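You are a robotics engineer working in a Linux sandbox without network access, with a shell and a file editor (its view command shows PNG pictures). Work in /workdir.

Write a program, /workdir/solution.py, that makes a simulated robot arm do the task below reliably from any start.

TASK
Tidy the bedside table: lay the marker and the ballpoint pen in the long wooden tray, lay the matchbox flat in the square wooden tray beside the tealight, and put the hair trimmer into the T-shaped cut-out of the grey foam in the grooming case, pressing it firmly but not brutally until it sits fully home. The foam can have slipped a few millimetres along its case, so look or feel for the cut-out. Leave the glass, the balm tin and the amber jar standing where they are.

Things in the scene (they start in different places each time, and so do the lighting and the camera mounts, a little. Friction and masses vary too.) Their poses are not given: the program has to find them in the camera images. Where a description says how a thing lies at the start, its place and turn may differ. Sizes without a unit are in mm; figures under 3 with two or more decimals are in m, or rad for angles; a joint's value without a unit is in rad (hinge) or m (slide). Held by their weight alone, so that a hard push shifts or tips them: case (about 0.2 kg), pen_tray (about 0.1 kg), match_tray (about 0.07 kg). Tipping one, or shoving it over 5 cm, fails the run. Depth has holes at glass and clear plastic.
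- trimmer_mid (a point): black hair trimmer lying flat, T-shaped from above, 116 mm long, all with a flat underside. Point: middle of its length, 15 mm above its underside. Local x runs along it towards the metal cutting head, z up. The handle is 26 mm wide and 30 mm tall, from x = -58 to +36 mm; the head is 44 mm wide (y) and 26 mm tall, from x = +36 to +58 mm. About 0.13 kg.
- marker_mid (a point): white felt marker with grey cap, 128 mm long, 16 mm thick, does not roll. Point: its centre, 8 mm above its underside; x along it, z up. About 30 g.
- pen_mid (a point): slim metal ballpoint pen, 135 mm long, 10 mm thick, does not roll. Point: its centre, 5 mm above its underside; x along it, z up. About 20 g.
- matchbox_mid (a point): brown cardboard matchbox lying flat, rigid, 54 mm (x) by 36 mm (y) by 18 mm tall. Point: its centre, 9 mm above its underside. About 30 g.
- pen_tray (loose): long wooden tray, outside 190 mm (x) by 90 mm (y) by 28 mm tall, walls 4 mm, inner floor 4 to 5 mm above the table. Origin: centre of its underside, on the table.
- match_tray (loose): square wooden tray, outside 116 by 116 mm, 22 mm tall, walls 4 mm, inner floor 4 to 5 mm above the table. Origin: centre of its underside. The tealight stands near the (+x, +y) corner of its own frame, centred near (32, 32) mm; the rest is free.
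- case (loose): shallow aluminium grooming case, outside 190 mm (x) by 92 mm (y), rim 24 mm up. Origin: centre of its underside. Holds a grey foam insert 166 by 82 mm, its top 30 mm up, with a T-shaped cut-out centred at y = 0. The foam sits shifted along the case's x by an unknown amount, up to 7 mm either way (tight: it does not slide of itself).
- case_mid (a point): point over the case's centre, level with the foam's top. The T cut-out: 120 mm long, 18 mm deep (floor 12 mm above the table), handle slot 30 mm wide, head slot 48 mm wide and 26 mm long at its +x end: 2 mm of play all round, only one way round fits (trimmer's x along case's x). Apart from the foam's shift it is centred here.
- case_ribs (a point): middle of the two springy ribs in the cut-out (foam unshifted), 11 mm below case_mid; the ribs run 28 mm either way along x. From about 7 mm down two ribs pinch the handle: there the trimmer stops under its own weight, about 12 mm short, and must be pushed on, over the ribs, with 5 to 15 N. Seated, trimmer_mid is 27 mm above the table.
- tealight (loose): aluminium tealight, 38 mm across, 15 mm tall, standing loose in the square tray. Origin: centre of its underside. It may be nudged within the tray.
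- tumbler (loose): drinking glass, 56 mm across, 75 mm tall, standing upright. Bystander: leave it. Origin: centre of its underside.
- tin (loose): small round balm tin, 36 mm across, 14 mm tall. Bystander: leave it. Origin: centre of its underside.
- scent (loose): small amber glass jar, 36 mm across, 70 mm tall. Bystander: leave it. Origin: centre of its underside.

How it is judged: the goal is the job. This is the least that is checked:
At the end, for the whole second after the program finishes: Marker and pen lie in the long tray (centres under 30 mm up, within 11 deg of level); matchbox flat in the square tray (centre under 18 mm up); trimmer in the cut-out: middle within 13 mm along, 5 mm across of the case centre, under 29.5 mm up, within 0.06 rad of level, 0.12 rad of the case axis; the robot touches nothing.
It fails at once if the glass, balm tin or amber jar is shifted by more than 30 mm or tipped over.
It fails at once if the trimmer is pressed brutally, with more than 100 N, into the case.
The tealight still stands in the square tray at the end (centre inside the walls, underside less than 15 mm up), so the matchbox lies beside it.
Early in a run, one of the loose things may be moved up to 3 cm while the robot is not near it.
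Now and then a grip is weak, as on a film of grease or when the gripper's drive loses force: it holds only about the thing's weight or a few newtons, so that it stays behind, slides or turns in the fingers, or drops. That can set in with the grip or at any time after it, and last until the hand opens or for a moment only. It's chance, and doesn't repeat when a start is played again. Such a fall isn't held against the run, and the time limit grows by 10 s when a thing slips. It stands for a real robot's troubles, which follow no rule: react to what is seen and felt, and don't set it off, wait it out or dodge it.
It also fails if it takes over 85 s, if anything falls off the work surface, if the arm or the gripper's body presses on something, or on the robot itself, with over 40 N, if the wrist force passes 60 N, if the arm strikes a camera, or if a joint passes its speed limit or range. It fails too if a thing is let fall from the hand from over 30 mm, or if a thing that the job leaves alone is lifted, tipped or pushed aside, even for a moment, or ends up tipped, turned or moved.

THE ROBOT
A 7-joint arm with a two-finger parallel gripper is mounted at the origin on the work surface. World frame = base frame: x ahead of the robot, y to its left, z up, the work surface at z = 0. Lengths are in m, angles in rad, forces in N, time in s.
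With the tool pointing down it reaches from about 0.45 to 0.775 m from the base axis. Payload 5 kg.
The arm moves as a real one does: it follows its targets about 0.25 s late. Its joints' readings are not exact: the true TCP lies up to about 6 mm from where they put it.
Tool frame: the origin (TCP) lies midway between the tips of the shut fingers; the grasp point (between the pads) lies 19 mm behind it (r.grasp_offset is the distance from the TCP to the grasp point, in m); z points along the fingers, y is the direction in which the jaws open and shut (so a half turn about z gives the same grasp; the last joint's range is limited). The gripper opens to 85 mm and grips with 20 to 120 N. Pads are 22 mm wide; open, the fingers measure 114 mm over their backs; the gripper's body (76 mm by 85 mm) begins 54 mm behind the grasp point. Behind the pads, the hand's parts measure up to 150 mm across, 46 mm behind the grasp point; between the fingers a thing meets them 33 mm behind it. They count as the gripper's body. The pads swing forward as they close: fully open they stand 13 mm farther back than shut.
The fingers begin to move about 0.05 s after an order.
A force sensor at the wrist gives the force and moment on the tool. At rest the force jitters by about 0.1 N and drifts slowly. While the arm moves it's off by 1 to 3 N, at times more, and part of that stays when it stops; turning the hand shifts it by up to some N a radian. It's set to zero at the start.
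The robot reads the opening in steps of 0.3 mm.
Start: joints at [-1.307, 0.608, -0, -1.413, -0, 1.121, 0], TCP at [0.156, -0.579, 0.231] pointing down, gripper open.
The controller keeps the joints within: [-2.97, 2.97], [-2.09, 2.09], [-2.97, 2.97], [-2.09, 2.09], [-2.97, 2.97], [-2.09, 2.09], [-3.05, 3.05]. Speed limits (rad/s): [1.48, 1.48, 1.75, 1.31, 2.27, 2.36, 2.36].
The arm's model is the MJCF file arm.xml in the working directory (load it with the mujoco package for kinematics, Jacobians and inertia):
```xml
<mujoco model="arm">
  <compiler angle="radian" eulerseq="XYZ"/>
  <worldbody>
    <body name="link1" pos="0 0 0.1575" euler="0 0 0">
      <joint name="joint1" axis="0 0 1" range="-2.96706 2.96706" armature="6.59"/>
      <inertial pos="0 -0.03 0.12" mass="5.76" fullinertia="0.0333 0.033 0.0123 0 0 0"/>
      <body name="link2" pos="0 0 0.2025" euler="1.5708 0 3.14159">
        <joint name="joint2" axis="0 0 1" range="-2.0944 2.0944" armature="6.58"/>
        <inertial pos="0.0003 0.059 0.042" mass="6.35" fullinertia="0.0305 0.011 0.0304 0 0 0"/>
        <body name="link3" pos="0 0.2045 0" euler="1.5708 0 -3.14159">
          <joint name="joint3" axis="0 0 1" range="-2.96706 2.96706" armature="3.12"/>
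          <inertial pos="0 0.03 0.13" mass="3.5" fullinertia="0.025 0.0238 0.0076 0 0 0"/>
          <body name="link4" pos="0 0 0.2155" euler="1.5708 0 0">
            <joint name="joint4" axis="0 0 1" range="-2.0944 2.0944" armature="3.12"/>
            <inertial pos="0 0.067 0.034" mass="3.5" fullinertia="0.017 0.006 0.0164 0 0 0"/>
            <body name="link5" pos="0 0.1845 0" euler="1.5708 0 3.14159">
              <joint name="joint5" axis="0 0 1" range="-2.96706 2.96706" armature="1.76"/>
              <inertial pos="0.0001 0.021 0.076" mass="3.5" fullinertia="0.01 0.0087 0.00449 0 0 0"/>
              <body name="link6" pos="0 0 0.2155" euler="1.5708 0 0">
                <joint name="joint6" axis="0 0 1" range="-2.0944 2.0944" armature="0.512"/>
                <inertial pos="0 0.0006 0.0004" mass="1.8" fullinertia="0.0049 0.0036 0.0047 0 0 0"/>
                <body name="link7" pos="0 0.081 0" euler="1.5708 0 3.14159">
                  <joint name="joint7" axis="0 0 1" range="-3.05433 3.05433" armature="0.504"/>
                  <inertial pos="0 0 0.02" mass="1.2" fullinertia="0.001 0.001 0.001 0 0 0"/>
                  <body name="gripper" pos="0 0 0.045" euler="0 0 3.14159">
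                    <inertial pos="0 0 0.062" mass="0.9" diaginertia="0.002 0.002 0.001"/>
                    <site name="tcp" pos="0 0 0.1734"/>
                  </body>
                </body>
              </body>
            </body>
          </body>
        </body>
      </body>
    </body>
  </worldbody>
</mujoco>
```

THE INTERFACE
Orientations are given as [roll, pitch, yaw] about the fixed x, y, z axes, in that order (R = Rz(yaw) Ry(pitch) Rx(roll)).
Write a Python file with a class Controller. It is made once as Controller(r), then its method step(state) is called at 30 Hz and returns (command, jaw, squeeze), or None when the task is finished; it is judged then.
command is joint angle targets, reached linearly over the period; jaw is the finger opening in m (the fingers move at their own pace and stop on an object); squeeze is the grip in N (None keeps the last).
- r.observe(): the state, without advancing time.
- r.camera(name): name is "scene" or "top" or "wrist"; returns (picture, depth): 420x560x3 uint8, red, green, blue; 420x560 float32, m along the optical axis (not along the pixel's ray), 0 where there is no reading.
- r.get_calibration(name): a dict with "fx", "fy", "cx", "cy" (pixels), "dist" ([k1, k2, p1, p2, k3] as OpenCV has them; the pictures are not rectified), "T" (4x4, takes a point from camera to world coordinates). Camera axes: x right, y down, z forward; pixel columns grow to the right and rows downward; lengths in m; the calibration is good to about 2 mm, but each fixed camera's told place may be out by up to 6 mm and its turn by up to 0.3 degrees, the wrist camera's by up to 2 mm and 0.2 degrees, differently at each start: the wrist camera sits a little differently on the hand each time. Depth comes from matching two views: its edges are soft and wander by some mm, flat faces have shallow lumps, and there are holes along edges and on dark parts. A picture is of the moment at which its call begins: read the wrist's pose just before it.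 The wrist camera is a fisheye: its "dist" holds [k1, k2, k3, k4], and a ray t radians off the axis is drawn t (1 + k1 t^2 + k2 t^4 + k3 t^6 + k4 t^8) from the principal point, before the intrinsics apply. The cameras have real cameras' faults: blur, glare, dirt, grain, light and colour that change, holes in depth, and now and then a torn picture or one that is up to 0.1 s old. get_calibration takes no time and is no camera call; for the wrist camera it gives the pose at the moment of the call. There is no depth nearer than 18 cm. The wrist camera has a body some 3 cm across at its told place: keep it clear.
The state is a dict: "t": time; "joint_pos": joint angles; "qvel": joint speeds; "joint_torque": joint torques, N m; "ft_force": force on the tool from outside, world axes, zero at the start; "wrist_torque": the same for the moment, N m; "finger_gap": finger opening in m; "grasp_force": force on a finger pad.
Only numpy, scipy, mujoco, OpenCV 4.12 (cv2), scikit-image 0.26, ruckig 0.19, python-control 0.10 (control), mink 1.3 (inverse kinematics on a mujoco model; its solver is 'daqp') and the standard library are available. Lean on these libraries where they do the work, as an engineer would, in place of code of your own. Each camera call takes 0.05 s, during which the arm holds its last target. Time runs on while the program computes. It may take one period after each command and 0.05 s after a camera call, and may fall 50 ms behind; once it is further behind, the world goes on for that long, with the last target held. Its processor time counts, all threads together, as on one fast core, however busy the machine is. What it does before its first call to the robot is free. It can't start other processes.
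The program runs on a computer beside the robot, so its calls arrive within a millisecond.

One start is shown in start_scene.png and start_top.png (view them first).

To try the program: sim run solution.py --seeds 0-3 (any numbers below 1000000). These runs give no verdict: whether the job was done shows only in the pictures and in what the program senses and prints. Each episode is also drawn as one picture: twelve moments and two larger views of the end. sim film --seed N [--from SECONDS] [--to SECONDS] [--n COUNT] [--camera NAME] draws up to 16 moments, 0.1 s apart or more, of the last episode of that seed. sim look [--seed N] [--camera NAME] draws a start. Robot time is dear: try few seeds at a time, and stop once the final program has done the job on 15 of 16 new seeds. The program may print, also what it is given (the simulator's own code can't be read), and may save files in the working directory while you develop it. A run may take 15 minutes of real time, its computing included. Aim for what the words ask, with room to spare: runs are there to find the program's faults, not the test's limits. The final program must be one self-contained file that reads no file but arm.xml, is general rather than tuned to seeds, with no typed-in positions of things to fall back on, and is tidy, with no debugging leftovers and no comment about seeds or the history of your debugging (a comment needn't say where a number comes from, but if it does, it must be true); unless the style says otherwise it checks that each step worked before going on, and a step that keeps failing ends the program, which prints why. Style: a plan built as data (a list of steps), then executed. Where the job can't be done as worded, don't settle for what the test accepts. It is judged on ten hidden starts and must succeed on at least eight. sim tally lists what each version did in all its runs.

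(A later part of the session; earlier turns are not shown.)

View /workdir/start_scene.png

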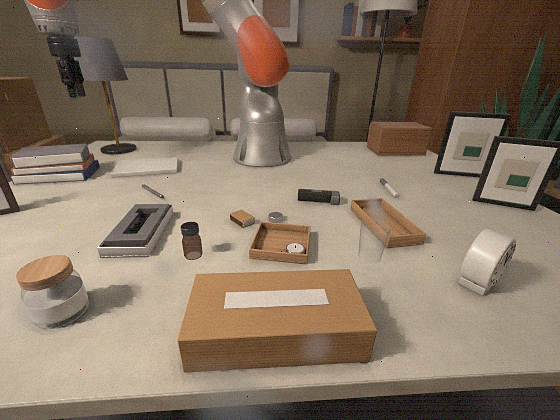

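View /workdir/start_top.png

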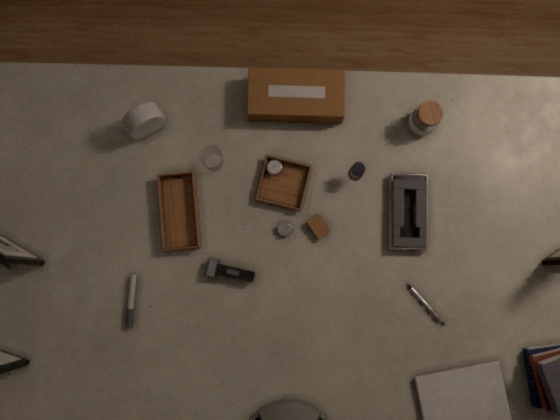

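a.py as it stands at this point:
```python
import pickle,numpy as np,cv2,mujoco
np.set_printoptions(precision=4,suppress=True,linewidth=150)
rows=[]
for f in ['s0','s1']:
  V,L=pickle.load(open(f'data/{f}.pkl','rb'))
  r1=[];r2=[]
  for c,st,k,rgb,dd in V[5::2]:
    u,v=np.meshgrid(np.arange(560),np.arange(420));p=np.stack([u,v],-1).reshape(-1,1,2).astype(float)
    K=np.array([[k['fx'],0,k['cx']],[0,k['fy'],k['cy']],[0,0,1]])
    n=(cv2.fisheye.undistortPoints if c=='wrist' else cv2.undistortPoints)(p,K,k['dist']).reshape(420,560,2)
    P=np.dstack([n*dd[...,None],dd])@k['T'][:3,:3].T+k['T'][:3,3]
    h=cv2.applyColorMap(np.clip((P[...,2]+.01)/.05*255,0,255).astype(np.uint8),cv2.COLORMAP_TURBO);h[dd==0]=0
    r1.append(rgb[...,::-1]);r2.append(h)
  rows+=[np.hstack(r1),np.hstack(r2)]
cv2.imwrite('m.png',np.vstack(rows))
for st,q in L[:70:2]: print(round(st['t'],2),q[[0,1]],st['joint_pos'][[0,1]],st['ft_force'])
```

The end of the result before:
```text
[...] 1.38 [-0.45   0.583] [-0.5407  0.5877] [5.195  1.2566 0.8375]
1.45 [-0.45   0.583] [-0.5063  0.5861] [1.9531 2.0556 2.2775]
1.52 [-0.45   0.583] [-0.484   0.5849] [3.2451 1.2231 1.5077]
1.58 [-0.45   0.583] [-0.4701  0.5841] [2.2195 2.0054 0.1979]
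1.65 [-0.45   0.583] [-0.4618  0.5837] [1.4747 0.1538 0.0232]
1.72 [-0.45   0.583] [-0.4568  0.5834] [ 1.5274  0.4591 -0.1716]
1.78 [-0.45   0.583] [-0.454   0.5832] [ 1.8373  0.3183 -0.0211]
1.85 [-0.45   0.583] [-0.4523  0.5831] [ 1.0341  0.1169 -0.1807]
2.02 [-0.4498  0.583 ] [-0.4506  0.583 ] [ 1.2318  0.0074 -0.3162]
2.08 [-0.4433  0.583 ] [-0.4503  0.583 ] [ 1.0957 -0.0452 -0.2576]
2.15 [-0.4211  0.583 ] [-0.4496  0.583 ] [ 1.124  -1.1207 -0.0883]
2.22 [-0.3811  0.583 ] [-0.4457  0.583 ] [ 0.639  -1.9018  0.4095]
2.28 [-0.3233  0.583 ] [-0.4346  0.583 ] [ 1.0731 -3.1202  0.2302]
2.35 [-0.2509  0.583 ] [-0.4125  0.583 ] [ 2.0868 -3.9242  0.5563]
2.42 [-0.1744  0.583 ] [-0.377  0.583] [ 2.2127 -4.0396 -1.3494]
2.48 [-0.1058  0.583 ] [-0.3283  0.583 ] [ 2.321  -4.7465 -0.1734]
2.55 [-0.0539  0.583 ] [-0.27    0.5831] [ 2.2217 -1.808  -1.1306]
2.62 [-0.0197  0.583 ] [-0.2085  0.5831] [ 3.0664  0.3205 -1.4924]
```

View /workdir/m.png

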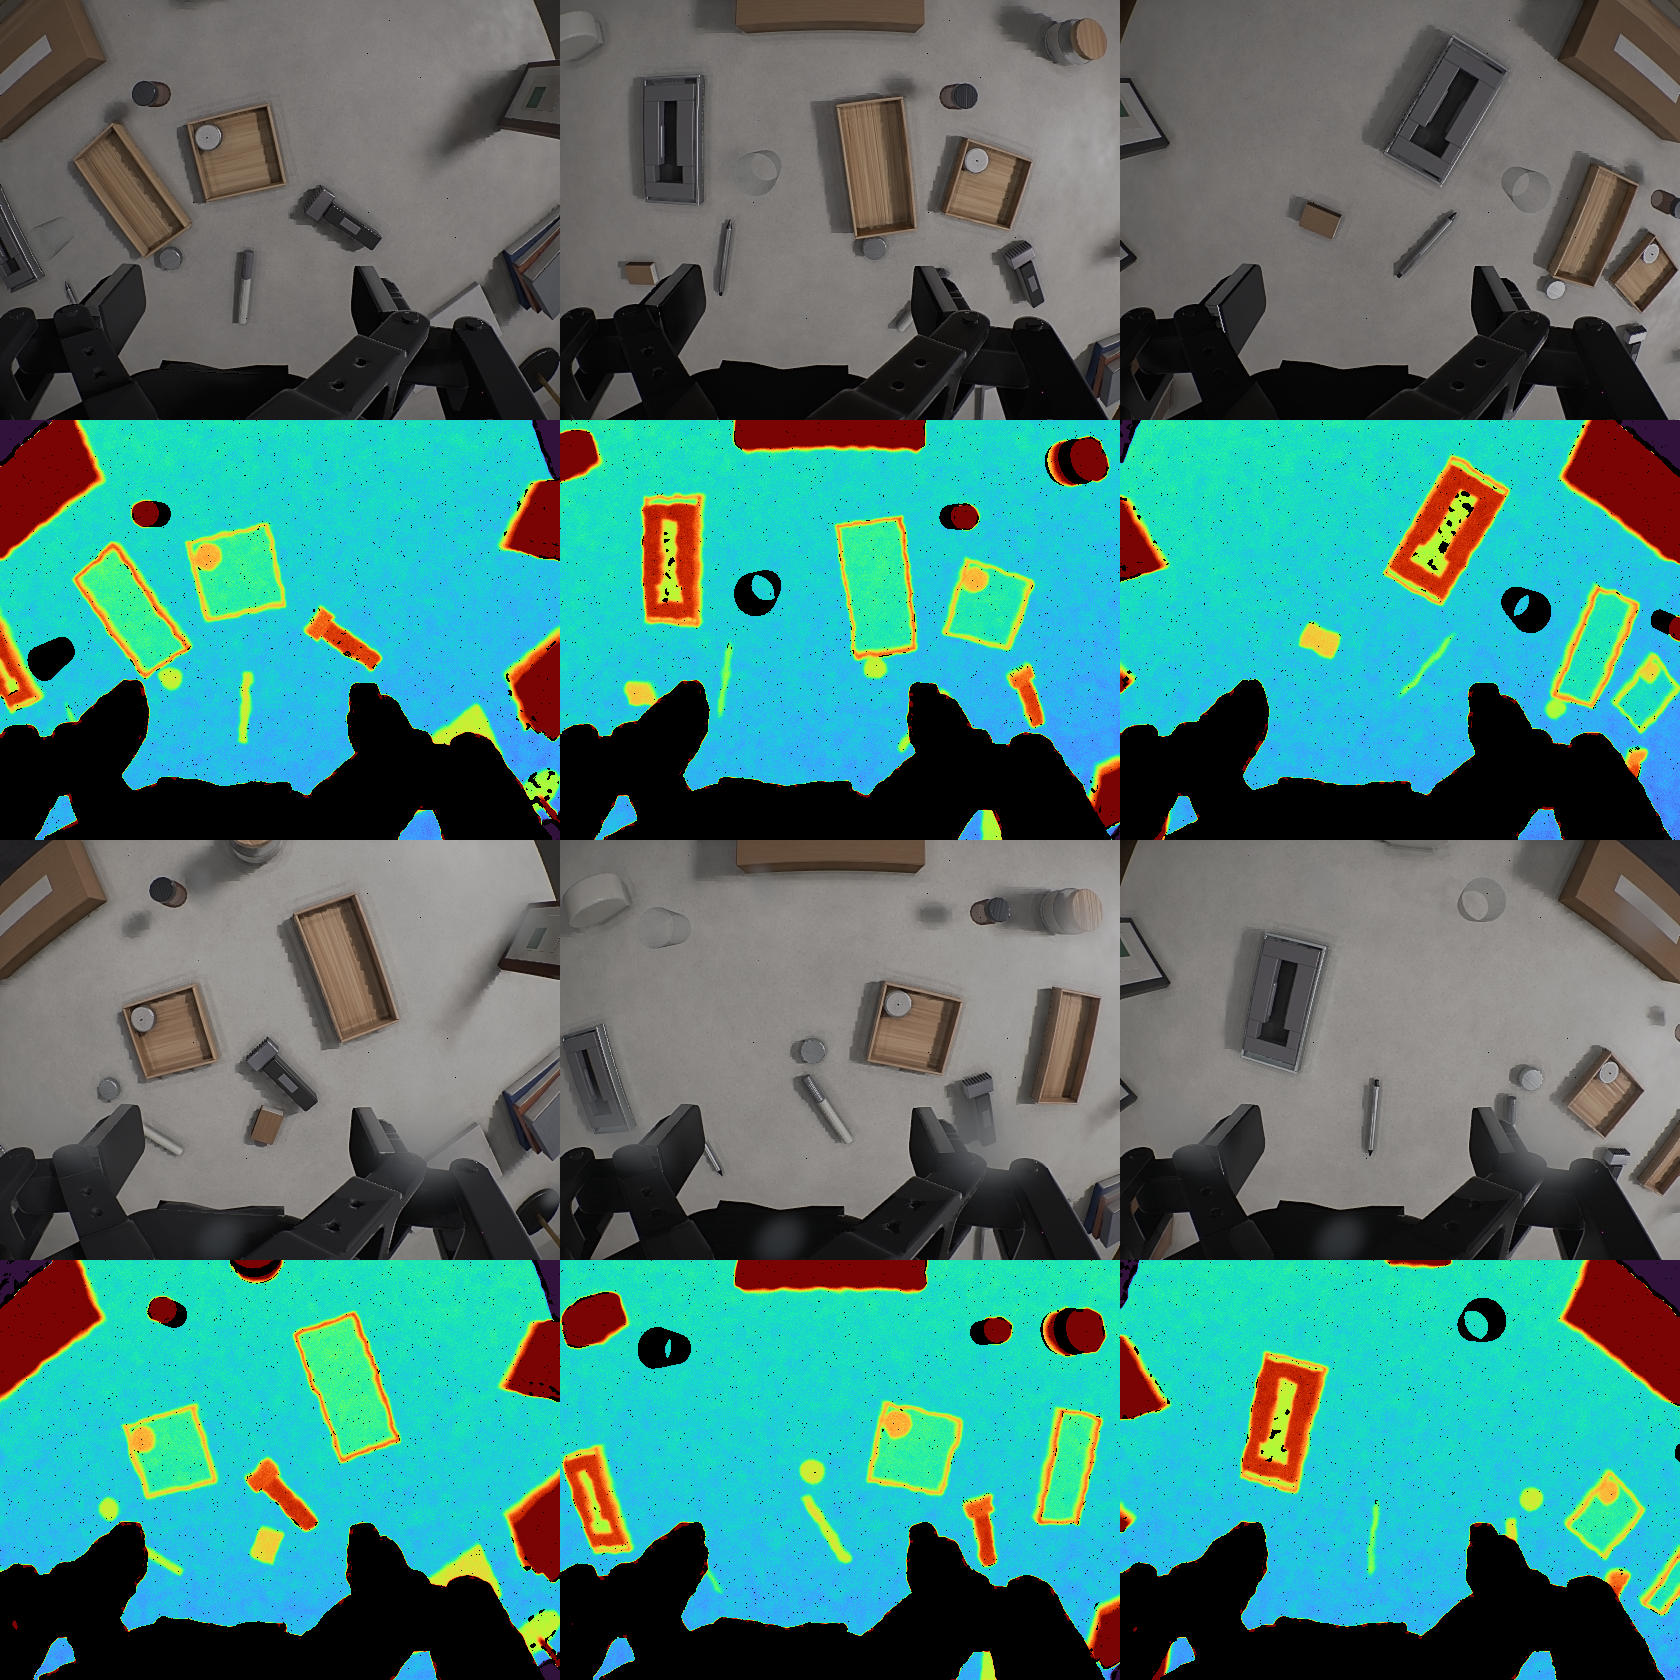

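```bash
cd /workdir; cat > a.py <<'E'
import pickle,numpy as np,cv2,mujoco
from scipy import signal,optimize
np.set_printoptions(precision=4,suppress=True,linewidth=150)
m=mujoco.MjModel.from_xml_path('arm.xml');D=mujoco.MjData(m)
rows=[]
for f in ['s0','s1']:
  V,L=pickle.load(open(f'data/{f}.pkl','rb'))
  r=[]
  for c,st,k,rgb,dd in V[5:]:
    u,v=np.meshgrid(np.arange(560),np.arange(420));p=np.stack([u,v],-1).reshape(-1,1,2).astype(float)
    K=np.array([[k['fx'],0,k['cx']],[0,k['fy'],k['cy']],[0,0,1]])
    n=cv2.fisheye.undistortPoints(p,K,k['dist']).reshape(420,560,2)
    P=np.dstack([n*dd[...,None],dd])@k['T'][:3,:3].T+k['T'][:3,3]
    D.qpos[:]=st['joint_pos'];mujoco.mj_kinematics(m,D);T=np.eye(4);T[:3,:3]=D.site_xmat[0].reshape(3,3);T[:3,3]=D.site_xpos[0]
    X=np.linalg.inv(T)@k['T']
    A=np.dstack([(P-T[:3,3])@T[:3,:2],np.ones(dd.shape)]);ok=(dd>0)&(abs(P[...,2])<.02)
    for t in(.006,.003,.002,.002):
        w=np.linalg.lstsq(A[ok],P[...,2][ok],rcond=None)[0];res=P[...,2]-A@w;ok=(dd>0)&(abs(res)<t)
    print(f,w,res[ok].std(),X[:3,3],X[:3,2],k['fx'],k['dist'])
    h=cv2.applyColorMap(np.clip((res+.003)/.006*255,0,255).astype(np.uint8),cv2.COLORMAP_TURBO);h[dd==0]=0;r.append(h)
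  rows.append(np.hstack(r[:3]))
cv2.imwrite('m.png',np.vstack(rows))
t=np.array([s['t'] for s,q in L]);qa=np.array([s['joint_pos'] for s,q in L]);qc=np.array([q for s,q in L])
tt=np.arange(0,t[-1],.002)
tk=np.ravel(np.c_[t,t+1/30-1e-6]);
for j in (0,3,5):
  uk=np.ravel(np.c_[np.r_[qc[0,j],qc[:-1,j]],qc[:,j]])-qc[0,j]
  def res(p):
    u=np.interp(tt-p[0],tk,uk)
    for tau in p[1:]: a=np.exp(-.002/tau);u=signal.lfilter([1-a],[1,-a],u)
    return np.interp(t,tt,u)+qc[0,j]-qa[:,j]
  o=optimize.least_squares(res,[.03,.12,.06,.02],bounds=(1e-4,1));print(j,o.x,np.abs(o.fun).max())
E
python a.py
```

View /workdir/m.png

```text
s0 [ 0.007  -0.0027  0.0045] 0.0008996593930286222 [ 0.0685  0.0132 -0.1423] [-0.2684 -0.0009  0.9633] 366.8875 [-0.012  0.     0.     0.   ]
s0 [ 0.007  -0.0027  0.0044] 0.0009012289671708997 [ 0.0685  0.0132 -0.1423] [-0.2684 -0.0009  0.9633] 366.8875 [-0.012  0.     0.     0.   ]
s0 [ 0.0071 -0.0026  0.0044] 0.0009017625315809104 [ 0.0686  0.0132 -0.1423] [-0.2684 -0.0009  0.9633] 366.8875 [-0.012  0.     0.     0.   ]
s0 [ 0.0072 -0.0027  0.0044] 0.0009015630363896354 [ 0.0685  0.0132 -0.1423] [-0.2683 -0.0009  0.9633] 366.8875 [-0.012  0.     0.     0.   ]
s0 [ 0.0071 -0.0025  0.0044] 0.0008997871711507463 [ 0.0685  0.0132 -0.1423] [-0.2683 -0.0009  0.9633] 366.8875 [-0.012  0.     0.     0.   ]
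s0 [ 0.007  -0.0024  0.0044] 0.0008982084335389898 [ 0.0685  0.0132 -0.1423] [-0.2683 -0.0009  0.9633] 366.8875 [-0.012  0.     0.     0.   ]
s1 [0.0076 0.0007 0.0049] 0.0008996415768896997 [ 0.0685  0.0132 -0.1423] [-0.2684 -0.0009  0.9633] 366.8875 [-0.012  0.     0.     0.   ]
s1 [0.0076 0.0007 0.005 ] 0.0008994603910263352 [ 0.0686  0.0132 -0.1423] [-0.2684 -0.0009  0.9633] 366.8875 [-0.012  0.     0.     0.   ]
s1 [0.0075 0.0007 0.0049] 0.0009008784963244217 [ 0.0685  0.0132 -0.1423] [-0.2684 -0.0009  0.9633] 366.8875 [-0.012  0.     0.     0.   ]
s1 [0.0075 0.0007 0.0049] 0.0008999167768483625 [ 0.0685  0.0132 -0.1422] [-0.2684 -0.0008  0.9633] 366.8875 [-0.012  0.     0.     0.   ]
s1 [0.0075 0.0007 0.0049] 0.0008953594798361229 [ 0.0685  0.0132 -0.1423] [-0.2683 -0.0009  0.9633] 366.8875 [-0.012  0.     0.     0.   ]
s1 [0.0076 0.0008 0.0049] 0.0008968430352367366 [ 0.0685  0.0132 -0.1423] [-0.2684 -0.0009  0.9633] 366.8875 [-0.012  0.     0.     0.   ]
0 [0.0212 0.1214 0.0648 0.0002] 7.177187125739781e-05
3 [0.0194 0.123  0.0637 0.0019] 4.841195768756634e-05
5 [0.0142 0.1216 0.07   0.0026] 0.00010362570648925207
```

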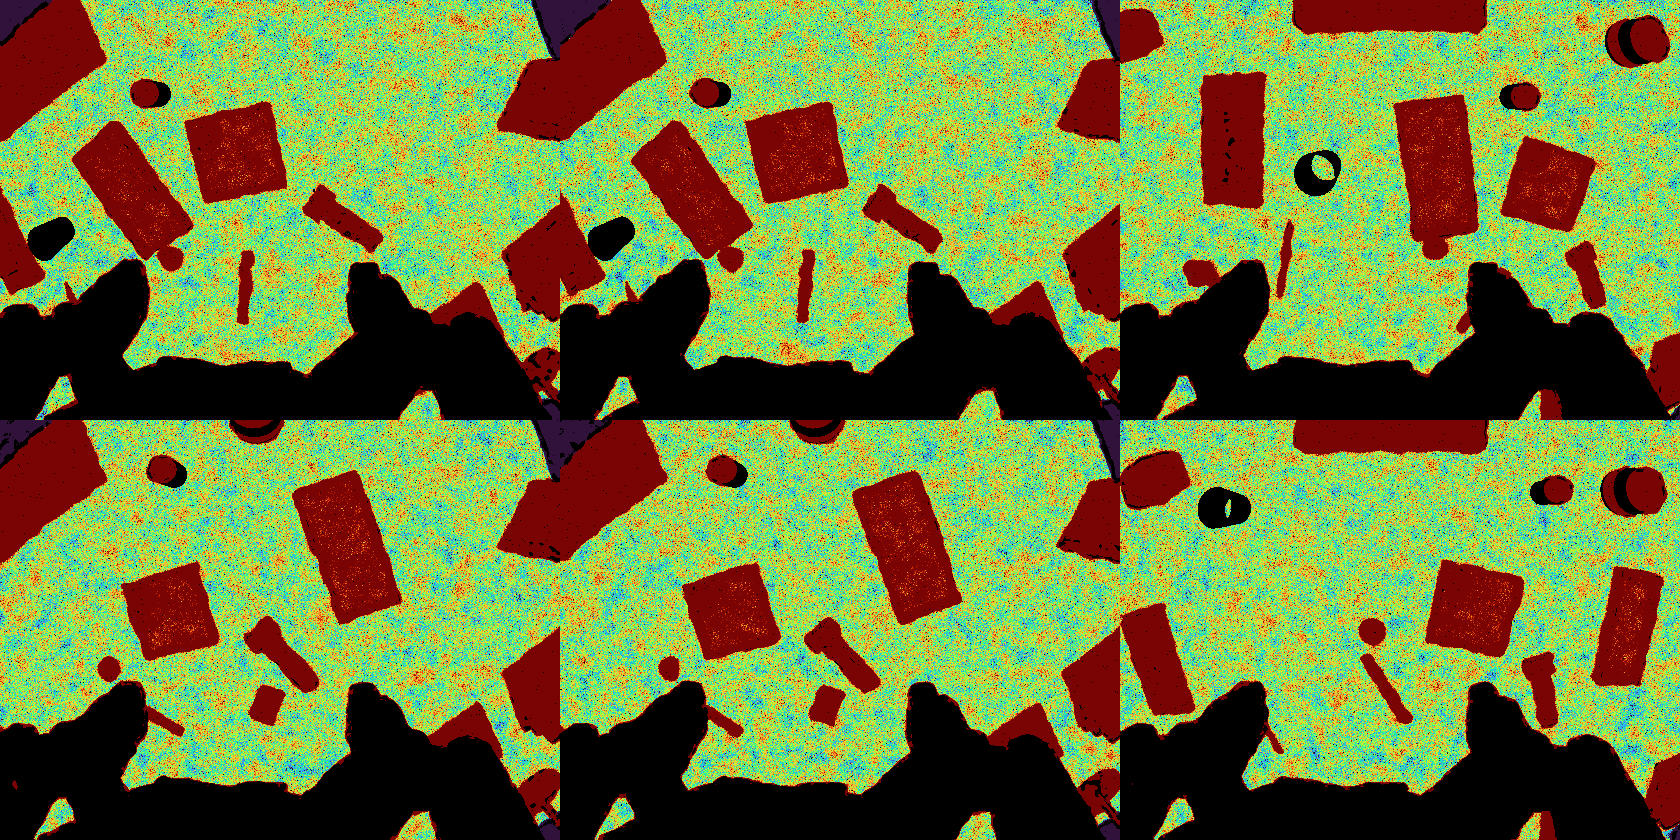

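```bash
cd /workdir; cat > solution.py <<'E'
"""Tidy the bedside table.

The wrist camera surveys the table into a height map, in which the things are found by their
known shapes. A plan (a list of steps) is built from that and executed; every step looks again
from close by and checks its result. Lengths are in m, poses on the table are (x, y, yaw).
"""
from collections import Counter, namedtuple

import cv2
import mink
import mujoco
import numpy as np
from ruckig import InputParameter, Ruckig, Trajectory
from scipy import ndimage, optimize
from scipy.spatial.transform import Rotation

cv2.setNumThreads(1)

MM = 0.001
DT = 1 / 30


class StepFailed(Exception):
    """A step did not have the result it should have."""


# ---------------------------------------------------------------- planar geometry

def wrap(angle, period=2 * np.pi):
    return (angle + period / 2) % period - period / 2


def rot2(angle):
    c, s = np.cos(angle), np.sin(angle)
    return np.array([[c, -s], [s, c]])


def to_local(pose, xy):
    return (xy - pose[:2]) @ rot2(pose[2])


def compose(pose, local):
    return np.r_[pose[:2] + rot2(pose[2]) @ np.asarray(local[:2]), pose[2] + local[2]]


def relative(pose, other):
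    """The pose `other` as seen from `pose`."""
    return np.r_[to_local(pose, other[:2]), wrap(other[2] - pose[2])]


def inverse(pose):
    return relative(pose, np.zeros(3))


def polar(azimuth, radius, turn=0.0):
    return np.array([radius * np.cos(azimuth), radius * np.sin(azimuth), azimuth + turn])


def to_polar(pose):
    azimuth = np.arctan2(pose[1], pose[0])
    return np.array([azimuth, np.hypot(pose[0], pose[1]), wrap(pose[2] - azimuth)])


# ---------------------------------------------------------------- the things' shapes

class Shape:
    """A thing's height seen from above, drawn from boxes (x0, x1, y0, y1, height) in mm."""
    HALF = 120

    def __init__(self, boxes, period, hollow=False, disc=False):
        self.period = period
        x0, x1, y0, y1, _ = boxes[0]
        self.length, self.width = (x1 - x0) * MM, (y1 - y0) * MM
        y, x = np.mgrid[-self.HALF:self.HALF, -self.HALF:self.HALF] + 0.5
        solid = np.zeros(x.shape, np.float32)
        for x0, x1, y0, y1, height in boxes:
            inside = np.hypot(x, y) < x1 if disc else (x > x0) & (x < x1) & (y > y0) & (y < y1)
            solid[inside] = height * MM
        self.height = float(solid.max())
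        self.radius = (np.hypot(x, y)[solid > 0].max() + 10) * MM
        self.soft = ndimage.gaussian_filter(solid, 2.5)
        self.grown = ndimage.grey_dilation(solid, size=(9, 9))
        marked = solid > (0.9 * self.height if hollow else 0)  # of a tray, only the walls count
        self.weight = (ndimage.distance_transform_edt(~marked) < 8).astype(np.float32)

    def sample(self, layer, local):
        index = (local / MM + self.HALF - 0.5).astype(np.float32)
        return ndimage.map_coordinates(layer, [index[..., 1], index[..., 0]], order=1)

    def template(self, yaw, cell):
        """Height and weight on a grid of the given cell size, centred on the thing."""
        n = int(self.radius / cell)
        warp = np.c_[rot2(-yaw) * cell / MM, self.HALF - 0.5 - rot2(-yaw) @ [n, n] * cell / MM]
        flags = cv2.INTER_LINEAR | cv2.WARP_INVERSE_MAP
        return [cv2.warpAffine(a, warp, (2 * n + 1,) * 2, flags=flags) for a in (self.soft, self.weight)]


TRAY_FLOOR = 4.5 * MM
FOAM_TOP = 30 * MM
SLOT_FLOOR = 12 * MM
SHAPES = {
    # The case's pose is that of its foam, so that it is also the pose of the cut-out.
    "case": Shape([(-95, 95, -46, 46, 20), (-83, 83, -41, 41, 30),
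                   (-60, 60, -15, 15, 12), (34, 60, -24, 24, 12)], 2 * np.pi),
    "pen_tray": Shape([(-95, 95, -45, 45, 28), (-91, 91, -41, 41, 4.5)], np.pi, hollow=True),
    "match_tray": Shape([(-58, 58, -58, 58, 22), (-54, 54, -54, 54, 4.5)], np.pi / 2, hollow=True),
    "trimmer": Shape([(-58, 58, -13, 13, 30), (36, 58, -22, 22, 26)], 2 * np.pi),
    "matchbox": Shape([(-27, 27, -18, 18, 18)], np.pi),
    "tealight": Shape([(-19, 19, -19, 19, 15)], 0, disc=True),
    "tin": Shape([(-18, 18, -18, 18, 14)], 0, disc=True),
    "marker": Shape([(-64, 64, -8, 8, 16)], np.pi),
    "pen": Shape([(-67, 67, -5, 5, 10)], np.pi),
}
CONTAINERS = ("case", "pen_tray", "match_tray")
HOME = {"pen": "pen_tray", "marker": "pen_tray", "matchbox": "match_tray", "trimmer": "case"}
GLASS_RADIUS, GLASS_HEIGHT = 28 * MM, 75 * MM


# ---------------------------------------------------------------- perception

CELL = 2 * MM
GRID = np.stack(np.meshgrid(np.arange(0.1, 0.98, CELL), np.arange(-0.7, 0.7, CELL)), -1)
SEARCH_REACH = (0.36, 0.84)


def window(centre, half):
    """The slices of the grid that cover a square."""
    low, high = ((np.asarray(centre[:2]) + s * half - GRID[0, 0]) / CELL for s in (-1, 1))
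    low, high = np.maximum(low, 0).astype(int), np.maximum(high, 0).astype(int) + 1
    return np.s_[low[1]:high[1], low[0]:high[0]]


def draw(poses, skip=()):
    """The height map, a little generous, of the things at the given poses."""
    heights = np.zeros(GRID.shape[:2], np.float32)
    for name, pose in poses.items():
        if name not in skip:
            shape = SHAPES[name]
            area = window(pose, shape.radius)
            own = shape.sample(shape.grown, to_local(pose, GRID[area]))
            below = 0 if name in CONTAINERS else TRAY_FLOOR * (own > 0)
            heights[area] = np.maximum(heights[area], own + below)
    return heights


class Lens:
    """The wrist camera's fisheye."""

    def __init__(self, calibration, size=(420, 560)):
        c = calibration
        self.matrix = np.array([[c["fx"], 0, c["cx"]], [0, c["fy"], c["cy"]], [0, 0, 1]])
        self.dist = np.asarray(c["dist"], float)
        v, u = np.mgrid[:size[0], :size[1]].astype(np.float32)
        flat = cv2.fisheye.undistortPoints(np.stack([u, v], -1).reshape(-1, 1, 2), self.matrix, self.dist)
        self.rays = np.dstack([flat.reshape(*size, 2), np.ones(size, np.float32)])

    def project(self, points):
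        flat = (points[..., :2] / np.maximum(points[..., 2:], 0.01)).reshape(-1, 1, 2)
        return cv2.fisheye.distortPoints(flat, self.matrix, self.dist).reshape(*points.shape[:-1], 2)


class View:
    """A wrist picture, levelled on the table that it shows.

    The arm sags, so its readings tilt the table and put it at the height `floor`. The view is
    turned about the TCP until the table is level, and heights count from the table.
    """

    def __init__(self, lens, picture, depth, camera, tcp):
        self.lens, self.picture = lens, picture
        self.holes = cv2.morphologyEx((depth <= 0).astype(np.uint8), cv2.MORPH_OPEN, np.ones((5, 5)))
        _, labels = cv2.connectedComponents(self.holes)
        hand = np.isin(labels, labels[-1][labels[-1] > 0]).astype(np.uint8)
        self.hand = cv2.dilate(hand, np.ones((13, 13))) > 0
        good = (depth > 0) & (depth < 1) & ~self.hand
        seen = lens.rays[good] * depth[good, None]
        points = seen[::23] @ camera[:3, :3].T + camera[:3, 3]
        terms = np.c_[points[:, :2] - tcp[:2], np.ones(len(points))]
        near = points[np.abs(points[:, 2]) < 0.02, 2]
        if len(near) < 300:
            raise StepFailed("the wrist camera does not see the table")
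        plane = np.array([0, 0, np.percentile(near, 30)])
        for band in (5, 3, 2, 2):
            table = np.abs(points[:, 2] - terms @ plane) < band * MM
            plane = np.linalg.lstsq(terms[table], points[table, 2], rcond=None)[0]
        self.floor = plane[2]
        level = Rotation.from_rotvec([-plane[1], plane[0], 0]).as_matrix()
        self.axes = level @ camera[:3, :3]
        self.origin = level @ (camera[:3, 3] - tcp) + tcp - [0, 0, self.floor]
        self.points = seen @ self.axes.T.astype(np.float32) + self.origin.astype(np.float32)

    def project(self, points):
        return self.lens.project((points - self.origin) @ self.axes)


class HeightMap:
    """Heights above the table on the grid, from one or more views."""

    def __init__(self, views):
        points = np.concatenate([v.points for v in views])
        rows, columns = GRID.shape[:2]
        i, j = np.rint((points[:, :2] - GRID[0, 0]) / CELL).astype(int).T
        inside = (i >= 0) & (i < columns) & (j >= 0) & (j < rows) & (points[:, 2] > -0.01)
        cell = j[inside] * columns + i[inside]
        count, total = (np.bincount(cell, w, rows * columns).reshape(rows, columns).astype(np.float32)
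                        for w in (None, points[inside, 2]))
        hit = (count > 0).astype(np.float32)
        share = cv2.GaussianBlur(hit, (3, 3), 0.6)
        self.seen = share > 0.2
        self.height = cv2.GaussianBlur(total / np.maximum(count, 1), (3, 3), 0.6) / np.maximum(share, 0.2)
        self.height[~self.seen] = 0

    def find(self, name, others, near=None, within=0.045, turn=np.pi):
        """The best pose of a thing, and its misfit (0: perfect, 1: bare table).

        `others` are poses of things to discount. The search covers the arm's reach, or
        `within` and `turn` of the pose `near`.
        """
        shape = SHAPES[name]
        area = np.s_[:, :] if near is None else window(near, within + shape.radius + 2 * CELL)
        height = self.height[area]
        if name not in CONTAINERS:
            height = height - draw(others, skip=[name])[area]
        height = np.clip(height, 0, shape.height)
        seen, xy = self.seen[area].astype(np.float32), GRID[area]

        step = 7 * MM / shape.radius * 1.5
        if shape.period == 0:
            yaws = [0.0]
        elif near is None or turn >= shape.period / 2:
            yaws = np.arange(0, shape.period, step)
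        else:
            yaws = near[2] + step * np.arange(-np.ceil(turn / step), np.ceil(turn / step) + 1)
        start = self._match(shape, height, seen, xy, yaws)
        starts = [start]
        if shape.period > np.pi and turn >= np.pi:
            starts.append(start + [0, 0, np.pi])
        return min((self._refine(shape, height, seen, xy, s) for s in starts), key=lambda fit: fit[1])

    @staticmethod
    def _match(shape, height, seen, xy, yaws):
        """Weighted squared difference for every place and yaw; unseen cells count half."""
        height, seen, xy = cv2.blur(height, (2, 2), anchor=(0, 0))[::2, ::2], seen[::2, ::2], xy[::2, ::2]
        layers = np.dstack([seen * height ** 2, seen * height, seen])
        n = int(shape.radius / (2 * CELL))
        if min(seen.shape) <= 2 * n:
            raise StepFailed("a thing lies beyond the mapped part of the table")
        centres = xy[n:-n, n:-n] + CELL / 2
        radius = np.linalg.norm(centres, axis=-1)
        out_of_reach = (radius < SEARCH_REACH[0]) | (radius > SEARCH_REACH[1])
        best = []
        for yaw in yaws:
            model, weight = shape.template(yaw, 2 * CELL)
            kernel = np.dstack([weight, -2 * weight * model, 0.5 * weight * model ** 2])
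            cost = cv2.matchTemplate(layers, kernel, cv2.TM_CCORR) / np.sum(weight * model ** 2)
            least, _, (i, j), _ = cv2.minMaxLoc(cost + out_of_reach)
            best.append((least, *centres[j, i], yaw))
        return np.array(min(best)[1:])

    @staticmethod
    def _refine(shape, height, seen, xy, pose):
        for _ in range(2):
            close = np.abs(xy - pose[:2]).max(-1) < shape.radius
            close[close] = shape.sample(shape.weight, to_local(pose, xy[close])) > 0.5
            cells, values, known = xy[close], height[close], seen[close]

            def model(p):
                return shape.sample(shape.soft, to_local(p, cells)).astype(float)

            scale = np.array([MM, MM, MM / shape.radius])

            def residual(change):
                return known * (model(pose + change * scale) - values) / MM

            fit = optimize.least_squares(
                residual, np.zeros(3), loss="soft_l1", f_scale=4, max_nfev=10, xtol=0.01, ftol=1e-3,
                jac=lambda c: optimize.approx_fprime(c, residual, 0.2))
            pose = pose + fit.x * scale
        expected = model(pose)
        errors = np.where(known > 0, (expected - values) ** 2, 0.3 * expected ** 2)
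        return pose, errors.sum() / np.sum(expected ** 2)

    def top(self, pose, x0, x1, half_width):
        """The height of the top of a strip along the x axis of a pose."""
        area = window(pose, max(abs(x0), abs(x1)) + half_width)
        x, y = np.moveaxis(to_local(pose, GRID[area]), -1, 0)
        values = self.height[area][(x > x0) & (x < x1) & (np.abs(y) < half_width) & self.seen[area]]
        return np.percentile(values, 65) if len(values) >= 3 else np.nan


def find_glass(views):
    """Where a standing glass best explains the holes in the depth; None if nowhere."""
    xy = GRID[::3, ::3]
    n = int(GLASS_RADIUS / (3 * CELL)) + 1
    distance = np.hypot(*np.mgrid[-n:n + 1, -n:n + 1]) * 3 * CELL
    wall = (np.abs(distance - GLASS_RADIUS + 2 * MM) < 4 * MM).astype(np.float32)
    holes, looks = np.zeros((2, *xy.shape[:2]), np.float32)
    for view in views:
        for z in (0.2 * GLASS_HEIGHT, 0.8 * GLASS_HEIGHT):
            pixels = view.project(np.dstack([xy, np.full(xy.shape[:2], z)])).astype(np.float32)
            clear = cv2.remap((~view.hand).astype(np.uint8), pixels, None, cv2.INTER_NEAREST)
            holes += clear * cv2.remap(view.holes, pixels, None, cv2.INTER_NEAREST)
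            looks += clear
    score = cv2.filter2D(holes, -1, wall) / np.maximum(cv2.filter2D(looks, -1, wall), 2 * wall.sum())
    _, best, _, (i, j) = cv2.minMaxLoc(score)
    return xy[j, i] if best > 0.6 else None
E
cat > t1.py <<'E'
import pickle,time,sys
from solution import *
np.set_printoptions(precision=4,suppress=True,linewidth=150)
m=mujoco.MjModel.from_xml_path('arm.xml');D=mujoco.MjData(m)
out=[]
for f in ['s0','s1']:
  V,L=pickle.load(open(f'data/{f}.pkl','rb'))
  t=time.process_time();lens=Lens(V[5][2]);print('lens',time.process_time()-t);vs=[]
  for c,st,k,rgb,dd in V[5::2]:
    D.qpos[:]=st['joint_pos'];mujoco.mj_kinematics(m,D)
    t=time.process_time();vs.append(View(lens,rgb,dd,k['T'],D.site_xpos[0].copy()));print('view',time.process_time()-t,vs[-1].floor,np.polyfit(*vs[-1].points[abs(vs[-1].points[:,2])<.003][:,[0,2]].T,1))
  t=time.process_time();H=HeightMap(vs);print('map',time.process_time()-t)
  t=time.process_time();g=find_glass(vs);print('glass',g,time.process_time()-t)
  P={}
  for n in SHAPES:
    t=time.process_time();P[n],c=H.find(n,P);t1=time.process_time();p2=H.find(n,P,P[n],turn=.2);print(n,P[n],round(c,3),round(t1-t,3),p2,round(time.process_time()-t1,3))
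  im=cv2.applyColorMap(np.clip((H.height+.005)/.045*255,0,255).astype(np.uint8),cv2.COLORMAP_TURBO);im[~H.seen]=0
  im=cv2.resize(im,None,fx=2,fy=2);d=cv2.resize(draw(P),None,fx=2,fy=2);im[cv2.Canny((d*5000).astype(np.uint8),30,60)>0]=255
  out.append(im)
cv2.imwrite('m.png',np.hstack(out))
E
OMP_NUM_THREADS=1 python t1.py
```

View /workdir/m.png

```text
lens 0.020889385000000038
view 0.011810584000000013 0.004430484366408301 [ 0.0001 -0.    ]
view 0.009739940999999974 0.004432000483662484 [ 0.0001 -0.    ]
view 0.008741700000000074 0.004394249428457067 [ 0.0001 -0.    ]
map 0.028867382000000052
glass [0.616 0.092] 0.010784432999999982
case [0.6611 0.2325 3.0743] 0.018 0.641 (array([0.6611, 0.2325, 3.0743]), np.float64(0.01810435422462157)) 0.022
pen_tray [ 0.6157 -0.0678  0.1426] 0.13 0.324 (array([ 0.6157, -0.0678,  0.1425]), np.float64(0.13018139160192016)) 0.019
match_tray [ 0.5924 -0.237   1.3284] 0.138 0.135 (array([ 0.5924, -0.237 ,  1.3284]), np.float64(0.1374295593731596)) 0.013
trimmer [ 0.4359 -0.3333  0.523 ] 0.026 0.373 (array([ 0.4359, -0.3333,  0.5231]), np.float64(0.025513773282073826)) 0.014
matchbox [0.4399 0.3278 1.5792] 0.053 0.128 (array([0.4399, 0.3278, 1.5803]), np.float64(0.053176712658357286)) 0.01
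tealight [ 0.496  -0.0668  0.0691] 0.035 0.042 (array([ 0.496 , -0.0668,  0.1611]), np.float64(0.03419580802249024)) 0.008
tin [ 0.6312 -0.2119 -0.0541] 0.048 0.042 (array([ 0.6312, -0.2119,  0.1394]), np.float64(0.04834817530411488)) 0.007
marker [ 0.3991 -0.1477  2.5867] 0.05 0.197 (array([ 0.3992, -0.1477,  2.5867]), np.float64(0.05043331743048885)) 0.014
pen [0.4682 0.1674 2.9082] 0.057 0.199 (array([0.4682, 0.1674, 2.9082]), np.float64(0.05746584814417391)) 0.016
lens 0.012288374999999796
view 0.009299661000000015 0.004914272093967074 [0. 0.]
view 0.009266150999999834 0.004910692339089466 [-0.0001  0.0001]
view 0.008789099999999994 0.004932119901852662 [ 0. -0.]
map 0.030713254000000134
glass [0.742 0.23 ] 0.012416643999999977
case [0.4956 0.4144 3.3016] 0.04 0.65 (array([0.4956, 0.4144, 3.3021]), np.float64(0.040256133391759756)) 0.024
pen_tray [ 0.5586 -0.3906  3.0619] 0.266 0.317 (array([ 0.5586, -0.3906,  3.062 ]), np.float64(0.2652303393947493)) 0.018
match_tray [ 0.5851 -0.1202  1.3681] 0.158 0.135 (array([ 0.5851, -0.1202,  1.3679]), np.float64(0.1569379762747625)) 0.013
trimmer [ 0.4524 -0.2426  0.3014] 0.033 0.365 (array([ 0.4523, -0.2426,  0.3014]), np.float64(0.0328717612301559)) 0.013
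matchbox [ 0.3929 -0.1814  2.3517] 0.04 0.125 (array([ 0.3928, -0.1814,  2.3537]), np.float64(0.039832835344428455)) 0.009
tealight [ 0.6221 -0.0939  0.6505] 0.03 0.043 (array([ 0.6221, -0.0939,  0.6505]), np.float64(0.03031941917242383)) 0.008
tin [ 0.5515  0.0262 -0.1336] 0.014 0.044 (array([ 0.5515,  0.0262, -0.143 ]), np.float64(0.014364093972222507)) 0.008
marker [0.4564 0.006  0.5351] 0.035 0.192 (array([0.4564, 0.0061, 0.5347]), np.float64(0.035246352952031414)) 0.013
pen [0.3825 0.217  0.3356] 0.082 0.194 (array([0.3829, 0.2171, 0.3358]), np.float64(0.08246664816682213)) 0.018
```

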